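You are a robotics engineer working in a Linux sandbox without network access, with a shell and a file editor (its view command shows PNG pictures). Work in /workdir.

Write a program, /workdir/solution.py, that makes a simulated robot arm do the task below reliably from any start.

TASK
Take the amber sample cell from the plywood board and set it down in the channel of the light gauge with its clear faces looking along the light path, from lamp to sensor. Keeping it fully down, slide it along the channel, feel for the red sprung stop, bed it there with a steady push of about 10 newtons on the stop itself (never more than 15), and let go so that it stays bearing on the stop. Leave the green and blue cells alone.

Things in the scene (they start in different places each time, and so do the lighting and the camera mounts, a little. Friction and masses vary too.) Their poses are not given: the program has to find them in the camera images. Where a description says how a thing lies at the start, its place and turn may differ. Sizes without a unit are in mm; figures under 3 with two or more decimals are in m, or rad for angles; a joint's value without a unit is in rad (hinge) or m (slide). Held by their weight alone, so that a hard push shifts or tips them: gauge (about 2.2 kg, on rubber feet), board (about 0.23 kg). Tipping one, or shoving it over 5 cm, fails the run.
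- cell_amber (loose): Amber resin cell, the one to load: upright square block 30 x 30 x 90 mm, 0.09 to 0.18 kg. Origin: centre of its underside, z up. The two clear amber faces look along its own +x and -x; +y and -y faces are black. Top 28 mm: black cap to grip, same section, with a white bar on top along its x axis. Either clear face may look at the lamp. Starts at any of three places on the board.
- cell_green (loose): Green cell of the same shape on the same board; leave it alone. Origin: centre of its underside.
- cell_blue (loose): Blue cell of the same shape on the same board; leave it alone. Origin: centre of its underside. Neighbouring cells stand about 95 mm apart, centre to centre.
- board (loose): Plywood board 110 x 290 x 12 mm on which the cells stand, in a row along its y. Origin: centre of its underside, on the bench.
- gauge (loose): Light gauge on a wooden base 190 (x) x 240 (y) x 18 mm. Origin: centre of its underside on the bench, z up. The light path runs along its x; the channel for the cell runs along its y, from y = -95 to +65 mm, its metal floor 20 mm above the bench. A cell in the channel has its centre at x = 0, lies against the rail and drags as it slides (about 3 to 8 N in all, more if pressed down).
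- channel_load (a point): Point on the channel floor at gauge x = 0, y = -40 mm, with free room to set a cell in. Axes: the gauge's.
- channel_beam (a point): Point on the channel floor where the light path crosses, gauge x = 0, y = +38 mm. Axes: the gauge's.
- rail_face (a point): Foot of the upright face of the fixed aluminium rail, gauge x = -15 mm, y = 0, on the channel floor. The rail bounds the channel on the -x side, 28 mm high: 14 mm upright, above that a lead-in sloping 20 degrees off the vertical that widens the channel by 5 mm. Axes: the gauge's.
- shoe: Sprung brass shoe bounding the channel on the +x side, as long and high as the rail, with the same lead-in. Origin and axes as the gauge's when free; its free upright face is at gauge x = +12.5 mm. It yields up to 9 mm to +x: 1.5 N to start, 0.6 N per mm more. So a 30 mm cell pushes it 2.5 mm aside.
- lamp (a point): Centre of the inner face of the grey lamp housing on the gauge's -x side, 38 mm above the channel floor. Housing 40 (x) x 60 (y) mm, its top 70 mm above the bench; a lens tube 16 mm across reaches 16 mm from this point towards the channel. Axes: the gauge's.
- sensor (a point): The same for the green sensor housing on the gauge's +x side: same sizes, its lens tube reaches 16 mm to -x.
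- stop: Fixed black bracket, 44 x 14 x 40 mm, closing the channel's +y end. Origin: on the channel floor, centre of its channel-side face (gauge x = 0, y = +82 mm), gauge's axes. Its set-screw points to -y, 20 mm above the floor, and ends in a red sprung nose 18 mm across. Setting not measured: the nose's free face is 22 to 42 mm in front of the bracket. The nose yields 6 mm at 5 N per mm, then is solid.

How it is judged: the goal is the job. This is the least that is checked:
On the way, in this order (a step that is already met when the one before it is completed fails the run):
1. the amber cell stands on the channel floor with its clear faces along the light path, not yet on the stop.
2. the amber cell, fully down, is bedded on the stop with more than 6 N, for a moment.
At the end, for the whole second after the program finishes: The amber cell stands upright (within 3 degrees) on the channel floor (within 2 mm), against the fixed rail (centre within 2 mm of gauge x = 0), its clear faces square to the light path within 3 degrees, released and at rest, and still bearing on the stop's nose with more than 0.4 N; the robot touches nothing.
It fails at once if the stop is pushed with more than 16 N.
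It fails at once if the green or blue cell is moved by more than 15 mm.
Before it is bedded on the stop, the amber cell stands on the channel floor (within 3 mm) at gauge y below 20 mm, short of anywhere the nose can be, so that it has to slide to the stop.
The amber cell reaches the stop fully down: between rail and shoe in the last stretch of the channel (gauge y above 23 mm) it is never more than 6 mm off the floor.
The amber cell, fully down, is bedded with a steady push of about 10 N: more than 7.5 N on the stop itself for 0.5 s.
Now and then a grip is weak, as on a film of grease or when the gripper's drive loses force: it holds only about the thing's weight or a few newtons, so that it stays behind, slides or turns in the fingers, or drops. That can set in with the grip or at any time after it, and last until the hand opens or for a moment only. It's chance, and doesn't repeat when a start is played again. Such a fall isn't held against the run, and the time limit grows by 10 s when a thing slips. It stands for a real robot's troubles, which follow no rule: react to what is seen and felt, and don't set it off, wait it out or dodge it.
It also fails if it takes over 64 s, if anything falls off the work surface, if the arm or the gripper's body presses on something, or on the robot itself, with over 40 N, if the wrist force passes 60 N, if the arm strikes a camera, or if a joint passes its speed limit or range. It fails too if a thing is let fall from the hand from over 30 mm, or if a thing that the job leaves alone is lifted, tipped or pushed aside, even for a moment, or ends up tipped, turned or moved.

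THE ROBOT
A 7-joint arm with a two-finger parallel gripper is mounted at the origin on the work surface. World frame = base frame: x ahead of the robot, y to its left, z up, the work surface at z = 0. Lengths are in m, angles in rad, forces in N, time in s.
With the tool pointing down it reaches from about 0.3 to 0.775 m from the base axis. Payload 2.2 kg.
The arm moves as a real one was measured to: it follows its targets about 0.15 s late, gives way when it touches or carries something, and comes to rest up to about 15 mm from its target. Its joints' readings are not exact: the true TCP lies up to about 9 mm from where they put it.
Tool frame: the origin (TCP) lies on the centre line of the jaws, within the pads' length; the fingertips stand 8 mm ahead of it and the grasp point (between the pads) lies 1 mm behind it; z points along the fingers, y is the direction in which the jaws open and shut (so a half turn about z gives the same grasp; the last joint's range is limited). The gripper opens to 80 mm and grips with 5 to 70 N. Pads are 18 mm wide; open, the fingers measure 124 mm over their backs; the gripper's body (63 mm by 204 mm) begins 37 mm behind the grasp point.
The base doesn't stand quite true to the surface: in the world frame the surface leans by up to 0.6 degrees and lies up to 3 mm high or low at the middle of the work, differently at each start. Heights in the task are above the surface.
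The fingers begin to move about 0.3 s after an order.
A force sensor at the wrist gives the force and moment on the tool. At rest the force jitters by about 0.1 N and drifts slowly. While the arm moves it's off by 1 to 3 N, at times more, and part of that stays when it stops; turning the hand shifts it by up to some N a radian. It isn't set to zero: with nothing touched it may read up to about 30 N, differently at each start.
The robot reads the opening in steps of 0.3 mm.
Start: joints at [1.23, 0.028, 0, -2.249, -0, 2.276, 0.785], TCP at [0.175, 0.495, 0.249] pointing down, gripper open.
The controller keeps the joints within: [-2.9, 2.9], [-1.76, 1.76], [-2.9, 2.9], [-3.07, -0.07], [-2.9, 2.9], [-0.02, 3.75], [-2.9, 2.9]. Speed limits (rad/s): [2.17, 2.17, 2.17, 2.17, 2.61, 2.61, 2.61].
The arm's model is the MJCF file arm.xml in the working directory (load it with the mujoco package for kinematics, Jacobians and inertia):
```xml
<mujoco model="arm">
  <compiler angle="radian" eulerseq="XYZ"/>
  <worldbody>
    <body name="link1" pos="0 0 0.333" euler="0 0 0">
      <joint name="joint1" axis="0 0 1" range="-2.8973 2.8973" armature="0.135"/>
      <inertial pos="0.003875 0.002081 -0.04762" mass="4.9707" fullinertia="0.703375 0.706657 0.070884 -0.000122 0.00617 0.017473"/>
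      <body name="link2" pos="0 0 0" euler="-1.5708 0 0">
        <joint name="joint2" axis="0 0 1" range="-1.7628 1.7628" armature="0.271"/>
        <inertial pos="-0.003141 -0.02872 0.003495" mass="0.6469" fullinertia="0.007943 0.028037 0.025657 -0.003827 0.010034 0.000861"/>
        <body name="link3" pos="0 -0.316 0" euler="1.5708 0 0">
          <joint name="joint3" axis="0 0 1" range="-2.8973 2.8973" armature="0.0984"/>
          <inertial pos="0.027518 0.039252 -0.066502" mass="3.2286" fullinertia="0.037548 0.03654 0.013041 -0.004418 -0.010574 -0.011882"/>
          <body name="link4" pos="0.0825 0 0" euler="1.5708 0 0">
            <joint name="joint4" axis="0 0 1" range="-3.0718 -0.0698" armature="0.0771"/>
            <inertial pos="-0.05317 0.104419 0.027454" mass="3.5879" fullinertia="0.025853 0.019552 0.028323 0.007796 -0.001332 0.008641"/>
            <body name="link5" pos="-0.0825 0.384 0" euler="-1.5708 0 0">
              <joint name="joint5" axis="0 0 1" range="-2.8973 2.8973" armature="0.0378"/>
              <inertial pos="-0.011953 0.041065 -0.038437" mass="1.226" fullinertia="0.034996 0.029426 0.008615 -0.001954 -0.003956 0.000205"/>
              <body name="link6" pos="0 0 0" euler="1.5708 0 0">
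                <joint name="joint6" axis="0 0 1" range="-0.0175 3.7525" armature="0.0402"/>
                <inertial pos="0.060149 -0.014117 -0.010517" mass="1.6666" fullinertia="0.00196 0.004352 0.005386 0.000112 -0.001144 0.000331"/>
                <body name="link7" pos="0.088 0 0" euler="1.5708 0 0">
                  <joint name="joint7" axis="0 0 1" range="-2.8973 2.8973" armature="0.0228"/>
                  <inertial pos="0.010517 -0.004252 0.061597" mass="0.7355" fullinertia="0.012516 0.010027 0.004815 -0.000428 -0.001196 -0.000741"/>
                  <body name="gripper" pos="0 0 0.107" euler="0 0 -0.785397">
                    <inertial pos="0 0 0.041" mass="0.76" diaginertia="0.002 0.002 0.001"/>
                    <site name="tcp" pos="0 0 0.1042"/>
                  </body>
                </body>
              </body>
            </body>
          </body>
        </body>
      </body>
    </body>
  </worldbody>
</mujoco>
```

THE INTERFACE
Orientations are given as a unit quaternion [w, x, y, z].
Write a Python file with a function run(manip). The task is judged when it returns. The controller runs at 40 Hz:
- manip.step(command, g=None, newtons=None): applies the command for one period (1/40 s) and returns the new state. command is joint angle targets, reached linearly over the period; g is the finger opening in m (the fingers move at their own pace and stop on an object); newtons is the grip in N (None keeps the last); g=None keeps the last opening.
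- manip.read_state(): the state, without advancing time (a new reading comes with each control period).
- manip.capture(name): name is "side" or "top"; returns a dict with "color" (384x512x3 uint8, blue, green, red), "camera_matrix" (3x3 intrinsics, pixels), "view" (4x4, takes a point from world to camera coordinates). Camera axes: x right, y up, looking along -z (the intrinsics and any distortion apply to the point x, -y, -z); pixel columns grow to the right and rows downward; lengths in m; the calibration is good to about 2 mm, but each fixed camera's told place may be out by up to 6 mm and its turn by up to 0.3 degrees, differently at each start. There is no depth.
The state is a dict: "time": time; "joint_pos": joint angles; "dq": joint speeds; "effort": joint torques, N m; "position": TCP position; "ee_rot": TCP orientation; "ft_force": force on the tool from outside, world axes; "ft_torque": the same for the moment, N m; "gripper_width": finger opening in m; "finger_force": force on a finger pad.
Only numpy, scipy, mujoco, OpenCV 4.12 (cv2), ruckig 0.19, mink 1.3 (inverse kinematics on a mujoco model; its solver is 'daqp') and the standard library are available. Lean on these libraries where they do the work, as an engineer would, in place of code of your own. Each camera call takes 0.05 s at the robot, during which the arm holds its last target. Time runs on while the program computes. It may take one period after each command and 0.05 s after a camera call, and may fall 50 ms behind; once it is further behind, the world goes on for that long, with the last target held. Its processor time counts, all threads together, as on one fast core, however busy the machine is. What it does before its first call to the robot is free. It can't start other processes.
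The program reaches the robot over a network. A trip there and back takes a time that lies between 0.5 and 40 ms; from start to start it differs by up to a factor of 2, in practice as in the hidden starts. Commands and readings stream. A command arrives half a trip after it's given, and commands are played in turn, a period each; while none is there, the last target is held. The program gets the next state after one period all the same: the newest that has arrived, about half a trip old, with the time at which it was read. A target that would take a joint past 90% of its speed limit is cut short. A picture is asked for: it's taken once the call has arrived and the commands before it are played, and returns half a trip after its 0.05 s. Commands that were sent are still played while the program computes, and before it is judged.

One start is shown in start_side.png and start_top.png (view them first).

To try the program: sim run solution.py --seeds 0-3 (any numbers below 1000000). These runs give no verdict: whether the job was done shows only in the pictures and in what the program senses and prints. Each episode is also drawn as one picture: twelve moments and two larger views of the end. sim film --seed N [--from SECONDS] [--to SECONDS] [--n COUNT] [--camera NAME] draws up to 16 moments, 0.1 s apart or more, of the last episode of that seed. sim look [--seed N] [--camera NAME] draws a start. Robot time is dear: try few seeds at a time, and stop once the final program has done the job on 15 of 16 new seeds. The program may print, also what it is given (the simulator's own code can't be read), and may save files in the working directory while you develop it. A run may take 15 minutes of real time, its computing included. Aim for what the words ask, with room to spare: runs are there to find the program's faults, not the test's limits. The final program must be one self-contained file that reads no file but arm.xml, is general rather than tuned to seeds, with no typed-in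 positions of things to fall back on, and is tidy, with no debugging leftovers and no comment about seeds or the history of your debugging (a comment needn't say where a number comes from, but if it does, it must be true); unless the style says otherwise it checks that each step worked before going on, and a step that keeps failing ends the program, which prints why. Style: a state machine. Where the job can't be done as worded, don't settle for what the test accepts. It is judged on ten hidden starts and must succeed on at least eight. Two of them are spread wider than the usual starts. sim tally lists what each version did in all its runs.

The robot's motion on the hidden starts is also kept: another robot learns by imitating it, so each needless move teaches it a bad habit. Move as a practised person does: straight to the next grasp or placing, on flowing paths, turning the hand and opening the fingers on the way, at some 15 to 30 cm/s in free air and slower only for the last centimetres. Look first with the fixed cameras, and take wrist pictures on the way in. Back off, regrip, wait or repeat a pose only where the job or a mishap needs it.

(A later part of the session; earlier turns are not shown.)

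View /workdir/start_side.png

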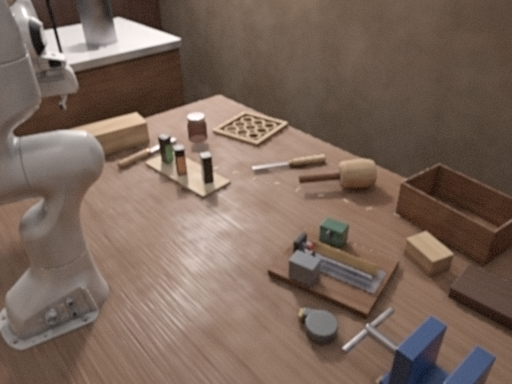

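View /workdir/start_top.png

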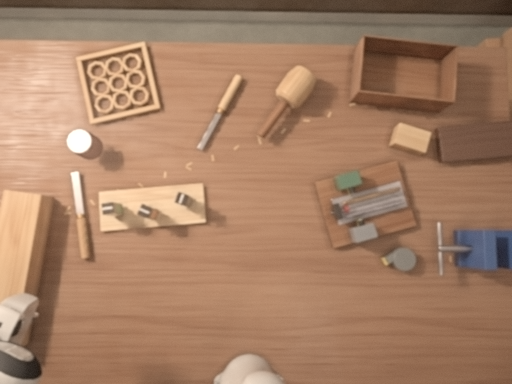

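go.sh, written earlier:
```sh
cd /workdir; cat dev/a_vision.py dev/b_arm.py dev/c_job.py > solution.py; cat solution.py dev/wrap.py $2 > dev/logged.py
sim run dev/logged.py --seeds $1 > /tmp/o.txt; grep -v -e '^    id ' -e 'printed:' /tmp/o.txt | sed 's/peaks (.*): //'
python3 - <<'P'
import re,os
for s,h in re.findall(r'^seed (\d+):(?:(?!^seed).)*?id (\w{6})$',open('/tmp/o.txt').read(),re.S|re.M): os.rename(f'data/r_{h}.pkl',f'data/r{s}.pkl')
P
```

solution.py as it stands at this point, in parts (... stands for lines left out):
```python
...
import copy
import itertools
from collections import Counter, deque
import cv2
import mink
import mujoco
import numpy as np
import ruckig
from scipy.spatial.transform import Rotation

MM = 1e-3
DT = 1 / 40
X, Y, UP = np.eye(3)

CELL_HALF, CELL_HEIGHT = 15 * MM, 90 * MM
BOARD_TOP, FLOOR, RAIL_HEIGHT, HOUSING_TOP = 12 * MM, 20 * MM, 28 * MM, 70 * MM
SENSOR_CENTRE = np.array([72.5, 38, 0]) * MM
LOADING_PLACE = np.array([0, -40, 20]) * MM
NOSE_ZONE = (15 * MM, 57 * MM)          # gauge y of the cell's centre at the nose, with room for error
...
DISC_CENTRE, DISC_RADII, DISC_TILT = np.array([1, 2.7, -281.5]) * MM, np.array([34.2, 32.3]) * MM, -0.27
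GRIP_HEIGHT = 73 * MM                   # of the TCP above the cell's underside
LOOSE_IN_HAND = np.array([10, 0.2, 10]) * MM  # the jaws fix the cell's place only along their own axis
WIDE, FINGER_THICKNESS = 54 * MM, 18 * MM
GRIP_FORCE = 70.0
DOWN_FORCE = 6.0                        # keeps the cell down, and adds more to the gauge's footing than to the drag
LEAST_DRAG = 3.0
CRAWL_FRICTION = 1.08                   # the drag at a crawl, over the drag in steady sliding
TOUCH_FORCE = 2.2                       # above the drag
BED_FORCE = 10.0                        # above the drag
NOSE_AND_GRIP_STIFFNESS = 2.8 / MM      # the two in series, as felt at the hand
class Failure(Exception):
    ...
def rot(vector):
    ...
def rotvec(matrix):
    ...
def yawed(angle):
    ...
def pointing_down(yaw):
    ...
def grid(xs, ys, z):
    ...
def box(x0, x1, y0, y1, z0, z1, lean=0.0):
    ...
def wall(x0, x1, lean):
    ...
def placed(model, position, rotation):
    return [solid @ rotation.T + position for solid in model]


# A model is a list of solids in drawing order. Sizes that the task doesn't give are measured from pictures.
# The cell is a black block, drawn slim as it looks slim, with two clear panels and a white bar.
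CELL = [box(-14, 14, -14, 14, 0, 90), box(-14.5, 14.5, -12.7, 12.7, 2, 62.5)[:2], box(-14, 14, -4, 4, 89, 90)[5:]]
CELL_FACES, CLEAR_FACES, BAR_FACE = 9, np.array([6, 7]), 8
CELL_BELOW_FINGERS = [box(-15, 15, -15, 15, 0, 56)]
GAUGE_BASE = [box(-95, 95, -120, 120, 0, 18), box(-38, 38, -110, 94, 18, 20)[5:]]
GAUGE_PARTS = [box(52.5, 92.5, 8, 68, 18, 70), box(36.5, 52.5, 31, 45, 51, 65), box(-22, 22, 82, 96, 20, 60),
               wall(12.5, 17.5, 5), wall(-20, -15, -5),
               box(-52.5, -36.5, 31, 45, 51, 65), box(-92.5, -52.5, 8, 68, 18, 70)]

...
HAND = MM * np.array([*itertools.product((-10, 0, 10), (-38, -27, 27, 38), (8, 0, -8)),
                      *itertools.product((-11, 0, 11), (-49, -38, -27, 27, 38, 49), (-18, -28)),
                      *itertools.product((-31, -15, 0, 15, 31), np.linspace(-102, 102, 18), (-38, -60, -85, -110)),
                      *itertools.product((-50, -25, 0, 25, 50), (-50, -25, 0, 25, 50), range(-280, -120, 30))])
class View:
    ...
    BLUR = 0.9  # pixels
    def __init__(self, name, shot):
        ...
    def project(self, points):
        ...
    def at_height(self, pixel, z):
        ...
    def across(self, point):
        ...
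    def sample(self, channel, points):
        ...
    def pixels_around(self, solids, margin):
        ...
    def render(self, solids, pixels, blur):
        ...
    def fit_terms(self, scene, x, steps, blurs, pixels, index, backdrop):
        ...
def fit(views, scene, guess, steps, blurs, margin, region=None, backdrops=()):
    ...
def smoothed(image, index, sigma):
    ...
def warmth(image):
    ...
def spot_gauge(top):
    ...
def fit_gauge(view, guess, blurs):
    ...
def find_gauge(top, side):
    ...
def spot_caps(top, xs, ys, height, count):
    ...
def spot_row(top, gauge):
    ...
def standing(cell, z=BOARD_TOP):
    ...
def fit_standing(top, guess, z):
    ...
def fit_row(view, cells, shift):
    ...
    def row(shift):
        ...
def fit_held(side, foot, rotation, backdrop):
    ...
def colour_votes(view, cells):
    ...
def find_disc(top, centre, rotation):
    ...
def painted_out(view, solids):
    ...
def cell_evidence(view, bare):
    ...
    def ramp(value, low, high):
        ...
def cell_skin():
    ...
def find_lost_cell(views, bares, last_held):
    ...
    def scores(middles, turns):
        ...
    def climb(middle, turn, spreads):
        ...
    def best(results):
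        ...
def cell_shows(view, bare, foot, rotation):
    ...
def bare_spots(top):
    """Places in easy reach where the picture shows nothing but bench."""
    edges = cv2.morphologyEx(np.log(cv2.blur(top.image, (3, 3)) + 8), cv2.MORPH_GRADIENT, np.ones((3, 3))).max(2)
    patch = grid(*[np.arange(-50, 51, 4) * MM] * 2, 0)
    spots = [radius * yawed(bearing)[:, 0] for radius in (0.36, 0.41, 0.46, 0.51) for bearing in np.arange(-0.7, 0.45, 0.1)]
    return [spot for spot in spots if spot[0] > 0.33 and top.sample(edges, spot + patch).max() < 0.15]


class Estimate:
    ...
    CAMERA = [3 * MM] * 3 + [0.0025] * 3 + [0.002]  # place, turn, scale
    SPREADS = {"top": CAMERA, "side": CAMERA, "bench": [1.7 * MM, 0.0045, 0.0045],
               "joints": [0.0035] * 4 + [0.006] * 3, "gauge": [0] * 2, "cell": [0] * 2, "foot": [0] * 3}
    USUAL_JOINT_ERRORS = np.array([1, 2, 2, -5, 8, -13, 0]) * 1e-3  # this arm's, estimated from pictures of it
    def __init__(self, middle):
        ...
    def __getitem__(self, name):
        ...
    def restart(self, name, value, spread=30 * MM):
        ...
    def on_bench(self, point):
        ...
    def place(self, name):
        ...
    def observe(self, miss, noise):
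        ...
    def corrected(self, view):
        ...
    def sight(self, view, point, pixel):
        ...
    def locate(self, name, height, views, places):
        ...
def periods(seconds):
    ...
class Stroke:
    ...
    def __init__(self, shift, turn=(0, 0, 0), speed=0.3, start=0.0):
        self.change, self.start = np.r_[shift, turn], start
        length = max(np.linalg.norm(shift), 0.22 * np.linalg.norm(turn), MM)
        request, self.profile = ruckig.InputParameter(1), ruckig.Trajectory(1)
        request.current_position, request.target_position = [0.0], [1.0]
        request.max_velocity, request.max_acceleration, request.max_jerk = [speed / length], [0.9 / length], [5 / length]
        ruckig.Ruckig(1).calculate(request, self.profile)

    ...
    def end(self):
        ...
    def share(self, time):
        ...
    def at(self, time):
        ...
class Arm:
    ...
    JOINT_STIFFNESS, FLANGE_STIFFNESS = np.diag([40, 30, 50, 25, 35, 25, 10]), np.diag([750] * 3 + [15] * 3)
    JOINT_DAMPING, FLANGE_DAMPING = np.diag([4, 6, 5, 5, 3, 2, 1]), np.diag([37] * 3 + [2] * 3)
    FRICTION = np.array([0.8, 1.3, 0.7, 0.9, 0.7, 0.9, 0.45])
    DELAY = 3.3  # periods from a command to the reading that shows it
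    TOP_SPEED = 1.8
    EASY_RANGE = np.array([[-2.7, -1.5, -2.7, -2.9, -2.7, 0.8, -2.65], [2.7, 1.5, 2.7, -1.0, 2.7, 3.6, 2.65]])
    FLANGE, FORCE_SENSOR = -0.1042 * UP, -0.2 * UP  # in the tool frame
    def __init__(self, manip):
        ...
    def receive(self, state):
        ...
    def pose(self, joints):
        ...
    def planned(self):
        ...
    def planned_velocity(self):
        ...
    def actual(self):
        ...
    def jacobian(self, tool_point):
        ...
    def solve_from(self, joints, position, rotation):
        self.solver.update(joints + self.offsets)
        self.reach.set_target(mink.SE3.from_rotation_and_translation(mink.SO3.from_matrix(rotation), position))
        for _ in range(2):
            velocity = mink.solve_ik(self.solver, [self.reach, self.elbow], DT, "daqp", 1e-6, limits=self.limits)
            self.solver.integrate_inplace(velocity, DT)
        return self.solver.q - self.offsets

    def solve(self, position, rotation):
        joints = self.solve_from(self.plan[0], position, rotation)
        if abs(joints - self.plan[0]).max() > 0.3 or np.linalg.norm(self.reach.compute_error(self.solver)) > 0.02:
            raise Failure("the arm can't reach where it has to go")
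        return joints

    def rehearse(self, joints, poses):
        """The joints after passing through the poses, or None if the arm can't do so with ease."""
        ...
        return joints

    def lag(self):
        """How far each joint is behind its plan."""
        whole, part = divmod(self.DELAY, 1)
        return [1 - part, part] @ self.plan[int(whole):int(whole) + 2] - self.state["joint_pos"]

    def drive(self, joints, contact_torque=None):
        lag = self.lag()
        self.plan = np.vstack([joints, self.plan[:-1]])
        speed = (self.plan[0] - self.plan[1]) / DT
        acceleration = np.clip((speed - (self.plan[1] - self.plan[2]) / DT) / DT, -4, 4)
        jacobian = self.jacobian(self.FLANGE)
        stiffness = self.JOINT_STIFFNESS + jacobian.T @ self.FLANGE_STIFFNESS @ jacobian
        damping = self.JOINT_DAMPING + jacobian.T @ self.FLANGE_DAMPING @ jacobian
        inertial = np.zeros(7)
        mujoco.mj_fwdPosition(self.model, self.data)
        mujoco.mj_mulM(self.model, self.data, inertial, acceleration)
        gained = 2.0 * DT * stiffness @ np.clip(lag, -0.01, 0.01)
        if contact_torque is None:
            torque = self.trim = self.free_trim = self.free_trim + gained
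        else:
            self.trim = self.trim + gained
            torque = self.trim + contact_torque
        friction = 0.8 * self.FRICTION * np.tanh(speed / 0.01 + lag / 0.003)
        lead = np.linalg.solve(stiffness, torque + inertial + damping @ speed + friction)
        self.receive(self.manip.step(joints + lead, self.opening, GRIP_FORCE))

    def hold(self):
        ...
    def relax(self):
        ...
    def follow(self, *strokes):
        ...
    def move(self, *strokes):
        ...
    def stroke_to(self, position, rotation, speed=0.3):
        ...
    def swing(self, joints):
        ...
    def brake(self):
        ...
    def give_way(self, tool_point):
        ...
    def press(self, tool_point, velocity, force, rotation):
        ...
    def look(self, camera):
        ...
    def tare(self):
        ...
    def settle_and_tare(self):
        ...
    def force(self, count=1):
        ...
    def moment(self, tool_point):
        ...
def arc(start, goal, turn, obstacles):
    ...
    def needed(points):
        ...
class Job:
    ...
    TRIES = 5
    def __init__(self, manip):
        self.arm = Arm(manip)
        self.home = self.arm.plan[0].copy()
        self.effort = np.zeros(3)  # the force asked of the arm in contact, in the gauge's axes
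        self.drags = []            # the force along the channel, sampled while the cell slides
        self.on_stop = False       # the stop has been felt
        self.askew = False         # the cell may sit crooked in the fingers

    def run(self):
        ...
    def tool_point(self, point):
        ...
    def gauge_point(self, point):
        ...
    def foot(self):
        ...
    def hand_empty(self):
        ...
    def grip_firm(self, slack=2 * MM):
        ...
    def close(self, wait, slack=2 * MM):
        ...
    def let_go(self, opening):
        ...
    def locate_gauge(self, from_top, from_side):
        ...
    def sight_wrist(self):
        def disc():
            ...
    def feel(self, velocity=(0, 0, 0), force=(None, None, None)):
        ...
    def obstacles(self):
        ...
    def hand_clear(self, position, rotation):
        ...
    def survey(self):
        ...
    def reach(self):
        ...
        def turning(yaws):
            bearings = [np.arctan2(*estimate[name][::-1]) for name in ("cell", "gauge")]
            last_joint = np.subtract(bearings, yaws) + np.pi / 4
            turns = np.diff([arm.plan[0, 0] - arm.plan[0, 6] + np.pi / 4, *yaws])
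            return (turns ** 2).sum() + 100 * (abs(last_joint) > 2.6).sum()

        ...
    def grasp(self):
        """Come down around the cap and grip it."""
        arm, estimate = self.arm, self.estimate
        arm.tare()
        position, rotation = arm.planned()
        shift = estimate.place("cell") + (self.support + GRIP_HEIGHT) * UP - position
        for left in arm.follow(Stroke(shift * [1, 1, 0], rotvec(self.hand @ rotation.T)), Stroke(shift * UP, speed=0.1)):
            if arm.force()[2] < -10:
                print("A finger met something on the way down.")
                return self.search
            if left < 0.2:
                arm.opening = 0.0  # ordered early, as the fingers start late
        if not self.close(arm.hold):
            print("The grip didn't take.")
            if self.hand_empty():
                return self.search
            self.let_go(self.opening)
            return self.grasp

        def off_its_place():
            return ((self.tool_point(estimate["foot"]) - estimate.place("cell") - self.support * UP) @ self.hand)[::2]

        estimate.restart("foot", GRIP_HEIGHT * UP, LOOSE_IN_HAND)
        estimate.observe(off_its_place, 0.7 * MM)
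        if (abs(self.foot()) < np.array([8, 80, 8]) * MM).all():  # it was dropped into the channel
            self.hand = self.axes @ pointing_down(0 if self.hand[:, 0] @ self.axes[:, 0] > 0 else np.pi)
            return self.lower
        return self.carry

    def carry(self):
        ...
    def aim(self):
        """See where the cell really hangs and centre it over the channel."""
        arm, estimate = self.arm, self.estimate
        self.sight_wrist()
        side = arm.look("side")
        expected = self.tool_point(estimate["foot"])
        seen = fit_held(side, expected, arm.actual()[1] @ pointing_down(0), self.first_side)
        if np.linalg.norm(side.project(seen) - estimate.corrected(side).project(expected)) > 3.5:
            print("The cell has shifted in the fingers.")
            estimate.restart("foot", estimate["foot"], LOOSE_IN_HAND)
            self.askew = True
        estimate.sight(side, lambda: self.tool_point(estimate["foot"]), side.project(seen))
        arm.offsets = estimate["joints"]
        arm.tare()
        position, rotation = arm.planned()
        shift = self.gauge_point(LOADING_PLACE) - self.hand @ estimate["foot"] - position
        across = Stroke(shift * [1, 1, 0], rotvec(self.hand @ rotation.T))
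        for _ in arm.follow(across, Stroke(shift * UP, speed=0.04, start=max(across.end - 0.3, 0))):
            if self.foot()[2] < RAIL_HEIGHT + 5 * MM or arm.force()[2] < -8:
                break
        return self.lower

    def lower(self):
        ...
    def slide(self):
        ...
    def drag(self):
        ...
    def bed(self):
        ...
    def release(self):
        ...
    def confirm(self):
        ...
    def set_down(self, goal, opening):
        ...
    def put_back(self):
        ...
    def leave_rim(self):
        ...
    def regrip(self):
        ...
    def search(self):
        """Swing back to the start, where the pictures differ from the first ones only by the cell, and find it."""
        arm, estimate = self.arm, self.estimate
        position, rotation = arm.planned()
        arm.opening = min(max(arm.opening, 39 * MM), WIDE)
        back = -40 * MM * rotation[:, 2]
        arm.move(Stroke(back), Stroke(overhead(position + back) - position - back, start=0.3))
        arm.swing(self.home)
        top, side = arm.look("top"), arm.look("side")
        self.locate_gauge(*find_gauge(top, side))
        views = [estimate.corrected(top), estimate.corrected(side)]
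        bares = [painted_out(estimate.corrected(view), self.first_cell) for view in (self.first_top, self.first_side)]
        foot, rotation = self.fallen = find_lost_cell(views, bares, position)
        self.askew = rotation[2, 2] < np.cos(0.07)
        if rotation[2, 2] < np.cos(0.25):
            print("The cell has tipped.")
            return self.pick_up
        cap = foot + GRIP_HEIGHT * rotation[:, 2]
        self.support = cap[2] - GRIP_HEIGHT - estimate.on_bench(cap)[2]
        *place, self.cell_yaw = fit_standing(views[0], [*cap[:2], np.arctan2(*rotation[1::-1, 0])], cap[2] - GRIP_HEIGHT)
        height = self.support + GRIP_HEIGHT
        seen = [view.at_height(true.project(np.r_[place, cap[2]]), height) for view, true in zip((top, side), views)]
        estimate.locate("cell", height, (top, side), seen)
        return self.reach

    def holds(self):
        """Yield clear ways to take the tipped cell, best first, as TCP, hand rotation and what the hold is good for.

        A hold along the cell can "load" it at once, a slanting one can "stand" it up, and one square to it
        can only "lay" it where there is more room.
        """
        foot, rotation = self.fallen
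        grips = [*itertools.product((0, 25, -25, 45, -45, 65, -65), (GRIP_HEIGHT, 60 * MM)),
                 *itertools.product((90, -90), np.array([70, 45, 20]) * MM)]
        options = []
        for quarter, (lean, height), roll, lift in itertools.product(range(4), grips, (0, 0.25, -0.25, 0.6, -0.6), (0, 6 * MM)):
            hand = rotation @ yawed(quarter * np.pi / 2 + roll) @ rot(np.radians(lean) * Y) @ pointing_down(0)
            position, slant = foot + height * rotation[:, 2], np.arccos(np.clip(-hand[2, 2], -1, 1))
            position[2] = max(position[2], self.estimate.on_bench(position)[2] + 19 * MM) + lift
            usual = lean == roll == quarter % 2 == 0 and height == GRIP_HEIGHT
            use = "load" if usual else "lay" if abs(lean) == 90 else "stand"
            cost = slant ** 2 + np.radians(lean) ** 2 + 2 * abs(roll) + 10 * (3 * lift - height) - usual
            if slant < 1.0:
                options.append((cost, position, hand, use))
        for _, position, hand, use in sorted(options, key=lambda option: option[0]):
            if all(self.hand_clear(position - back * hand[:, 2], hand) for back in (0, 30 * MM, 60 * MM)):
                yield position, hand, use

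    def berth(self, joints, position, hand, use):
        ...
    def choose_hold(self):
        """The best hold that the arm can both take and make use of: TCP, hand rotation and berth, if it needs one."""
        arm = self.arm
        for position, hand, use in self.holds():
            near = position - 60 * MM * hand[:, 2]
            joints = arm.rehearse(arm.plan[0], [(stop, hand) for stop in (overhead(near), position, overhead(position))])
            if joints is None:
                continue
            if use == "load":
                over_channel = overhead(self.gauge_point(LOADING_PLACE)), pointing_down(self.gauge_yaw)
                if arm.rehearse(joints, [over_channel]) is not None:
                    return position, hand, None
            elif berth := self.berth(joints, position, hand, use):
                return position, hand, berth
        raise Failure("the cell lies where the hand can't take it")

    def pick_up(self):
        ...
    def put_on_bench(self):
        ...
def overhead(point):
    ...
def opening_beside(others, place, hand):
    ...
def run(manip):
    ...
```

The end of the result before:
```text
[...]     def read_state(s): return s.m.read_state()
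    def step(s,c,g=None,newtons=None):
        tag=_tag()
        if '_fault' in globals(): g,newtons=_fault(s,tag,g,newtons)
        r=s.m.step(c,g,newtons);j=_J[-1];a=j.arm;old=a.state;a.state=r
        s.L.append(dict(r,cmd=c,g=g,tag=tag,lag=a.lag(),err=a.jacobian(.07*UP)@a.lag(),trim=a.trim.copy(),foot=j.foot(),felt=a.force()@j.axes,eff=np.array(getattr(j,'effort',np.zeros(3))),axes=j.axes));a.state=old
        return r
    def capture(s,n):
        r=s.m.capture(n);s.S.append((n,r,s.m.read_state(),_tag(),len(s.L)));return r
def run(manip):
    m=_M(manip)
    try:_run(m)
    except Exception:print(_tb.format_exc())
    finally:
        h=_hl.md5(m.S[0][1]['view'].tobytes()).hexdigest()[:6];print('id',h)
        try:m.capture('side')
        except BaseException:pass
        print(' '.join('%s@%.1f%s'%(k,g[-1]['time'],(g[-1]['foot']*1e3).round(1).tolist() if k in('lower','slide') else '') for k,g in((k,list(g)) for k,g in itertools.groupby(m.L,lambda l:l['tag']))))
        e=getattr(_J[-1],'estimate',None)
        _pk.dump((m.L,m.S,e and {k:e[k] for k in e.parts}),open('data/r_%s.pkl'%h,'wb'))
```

```bash
cd /workdir && python3 - <<'P'
def sub(f, pairs):
    s=open(f).read()
    for a,b in pairs:
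        assert s.count(a)==1,(f,a,s.count(a))
        s=s.replace(a,b)
    open(f,'w').write(s)
sub('dev/a_vision.py',[
("X, Y, UP = np.eye(3)","Y, UP = np.eye(3)[1:]"),
("CELL_FACES, CLEAR_FACES, BAR_FACE = 9, np.array([6, 7]), 8","CELL_FACES, CLEAR_FACES = 9, np.array([6, 7])"),
("""    spots = [radius * yawed(bearing)[:, 0] for radius in (0.36, 0.41, 0.46, 0.51) for bearing in np.arange(-0.7, 0.45, 0.1)]
""","""    spots = [radius * yawed(bearing)[:, 0]
             for radius in (0.36, 0.41, 0.46, 0.51) for bearing in np.arange(-0.7, 0.45, 0.1)]
"""),
])
sub('dev/b_arm.py',[
("""        request.max_velocity, request.max_acceleration, request.max_jerk = [speed / length], [0.9 / length], [5 / length]
""","""        request.max_velocity = [speed / length]
        request.max_acceleration, request.max_jerk = [0.9 / length], [5 / length]
"""),
("""    def solve(self, position, rotation):
""","""    def solve(self, position, rotation):
        \"\"\"The joint readings, near the planned ones, that put the tool at this pose.\"\"\"
"""),
("""    def drive(self, joints, contact_torque=None):
""","""    def drive(self, joints, contact_torque=None):
        \"\"\"One period towards the joints, the target led by as much as the torque they need bends the arm.\"\"\"
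"""),
])
sub('dev/c_job.py',[
("""        for left in arm.follow(Stroke(shift * [1, 1, 0], rotvec(self.hand @ rotation.T)), Stroke(shift * UP, speed=0.1)):
""","""        across = Stroke(shift * [1, 1, 0], rotvec(self.hand @ rotation.T))
        for left in arm.follow(across, Stroke(shift * UP, speed=0.1)):
"""),
("""        *place, self.cell_yaw = fit_standing(views[0], [*cap[:2], np.arctan2(*rotation[1::-1, 0])], cap[2] - GRIP_HEIGHT)
""","""        guess = [*cap[:2], np.arctan2(rotation[1, 0], rotation[0, 0])]
        *place, self.cell_yaw = fit_standing(views[0], guess, cap[2] - GRIP_HEIGHT)
"""),
("""        options = []
        for quarter, (lean, height), roll, lift in itertools.product(range(4), grips, (0, 0.25, -0.25, 0.6, -0.6), (0, 6 * MM)):
""","""        rolls, options = (0, 0.25, -0.25, 0.6, -0.6), []
        for quarter, (lean, height), roll, lift in itertools.product(range(4), grips, rolls, (0, 6 * MM)):
"""),
("""            cost = slant ** 2 + np.radians(lean) ** 2 + 2 * abs(roll) + 10 * (3 * lift - height) - usual
""","""            cost = slant ** 2 + np.radians(lean) ** 2 + 2 * abs(roll) + 10 * (3 * lift - height) - usual
"""),
("""            near = position - 60 * MM * hand[:, 2]
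            joints = arm.rehearse(arm.plan[0], [(stop, hand) for stop in (overhead(near), position, overhead(position))])
""","""            stops = overhead(position - 60 * MM * hand[:, 2]), position, overhead(position)
            joints = arm.rehearse(arm.plan[0], [(stop, hand) for stop in stops])
"""),
("""        \"\"\"The best hold that the arm can both take and make use of: TCP, hand rotation and berth, if it needs one.\"\"\"
""","""        \"\"\"The best hold that the arm can both take and use: TCP, hand rotation and berth, if it needs one.\"\"\"
"""),
("""            return (turns ** 2).sum() + 100 * (abs(last_joint) > 2.6).sum()
""","""            return (turns ** 2).sum() + 100 * ((abs(last_joint) > 2.6) | (abs(turns) > 3.1)).sum()
"""),
("""        self.effort = np.zeros(3)  # the force asked of the arm in contact, in the gauge's axes
        self.drags = []            # the force along the channel, sampled while the cell slides
        self.on_stop = False       # the stop has been felt
        self.askew = False         # the cell may sit crooked in the fingers
""","""        self.estimate = None
        self.first_top = self.first_side = None  # the pictures of the start
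        self.first_cell = self.others = None     # the amber cell's model at the start; x, y, yaw of the other two
        self.gauge_yaw = self.axes = None        # the gauge's turn
        self.cell_yaw = self.support = None      # the standing cell's turn, and its height above the bench
        self.hand = self.load_yaw = None         # the tool's wanted rotation now, and its yaw at the gauge
        self.opening = WIDE                      # of the fingers around the standing cell
        self.effort = np.zeros(3)                # the force asked of the arm in contact, in the gauge's axes
        self.drags = []                          # the force along the channel, sampled while the cell slides
        self.on_stop = False                     # the stop has been felt
        self.askew = False                       # the cell may sit crooked in the fingers
        self.rest = None                         # where the cell is let go
        self.fallen = self.destination = None    # the pose of a dropped cell, and where to put it down
"""),
])
P
cat dev/a_vision.py dev/b_arm.py dev/c_job.py > solution.py; awk 'length>120{print FILENAME": "FNR": "length}' solution.py; python3 -m pyflakes solution.py 2>&1 | head; grep -nw X solution.py; python3 - <<'P'
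import ast,collections,re
s=open('/workdir/solution.py').read();t=ast.parse(s)
names=set()
for n in ast.walk(t):
    if isinstance(n,(ast.FunctionDef,ast.ClassDef)):names.add(n.name)
    if isinstance(n,ast.Name) and isinstance(n.ctx,ast.Store):names.add(n.id)
print([n for n in names if len(re.findall(r'\b'+n+r'\b',s))<2])
P
bash dev/go.sh 100-103
```

```text
solution.py: 1189: 121
['__getitem__']
seed 100: ran (16.32 s, 0.35 s of it while the program computed)
  {'wrist_N': 19.63, 'joint_speed': 0.36}
    Bedded with 10.4 N on top of 8.8 N of drag.
    Done: the cell stands at the stop.
    reach@2.3 grasp@3.6 carry@7.1 aim@7.7 lower@8.8[1.1, -40.5, 1.7] slide@11.3[1.0, 26.0, 1.5] bed@12.8 release@14.9
seed 101: ran (17.32 s, 0.38 s of it while the program computed)
  {'wrist_N': 18.4, 'joint_speed': 0.34}
    Bedded with 10.8 N on top of 6.6 N of drag.
    Done: the cell stands at the stop.
    reach@2.9 grasp@4.2 carry@6.8 aim@7.5 lower@8.5[-0.4, -40.3, 2.4] slide@12.1[-0.1, 42.0, 1.7] bed@13.8 release@15.9
seed 102: ran (16.68 s, 0.4 s of it while the program computed)
  {'wrist_N': 16.88, 'joint_speed': 0.37}
    Bedded with 10.4 N on top of 6.3 N of drag.
    Done: the cell stands at the stop.
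    reach@3.0 grasp@4.3 carry@6.9 aim@7.5 lower@8.7[0.2, -39.9, -0.6] slide@11.7[0.3, 32.9, -0.5] bed@13.2 release@15.3
seed 103: ran (18.05 s, 0.38 s of it while the program computed)
  {'wrist_N': 18.64, 'joint_speed': 0.39}
    The cell met the channel's rim.
    Bedded with 10.2 N on top of 6.8 N of drag.
    Done: the cell stands at the stop.
    reach@2.6 grasp@3.9 carry@6.7 aim@7.3 lower@7.7[0.4, -39.7, 30.4] leave_rim@8.1 lower@9.2[-2.2, -39.4, 3.9] slide@11.9[-2.6, 30.3, 3.4] bed@14.5 release@16.6
seed 100 drawn, picture: /workdir/pics/film_125_100.png
seed 101 drawn, picture: /workdir/pics/film_125_101.png
seed 102 drawn, picture: /workdir/pics/film_125_102.png
seed 103 drawn, picture: /workdir/pics/film_125_103.png
4 run
```

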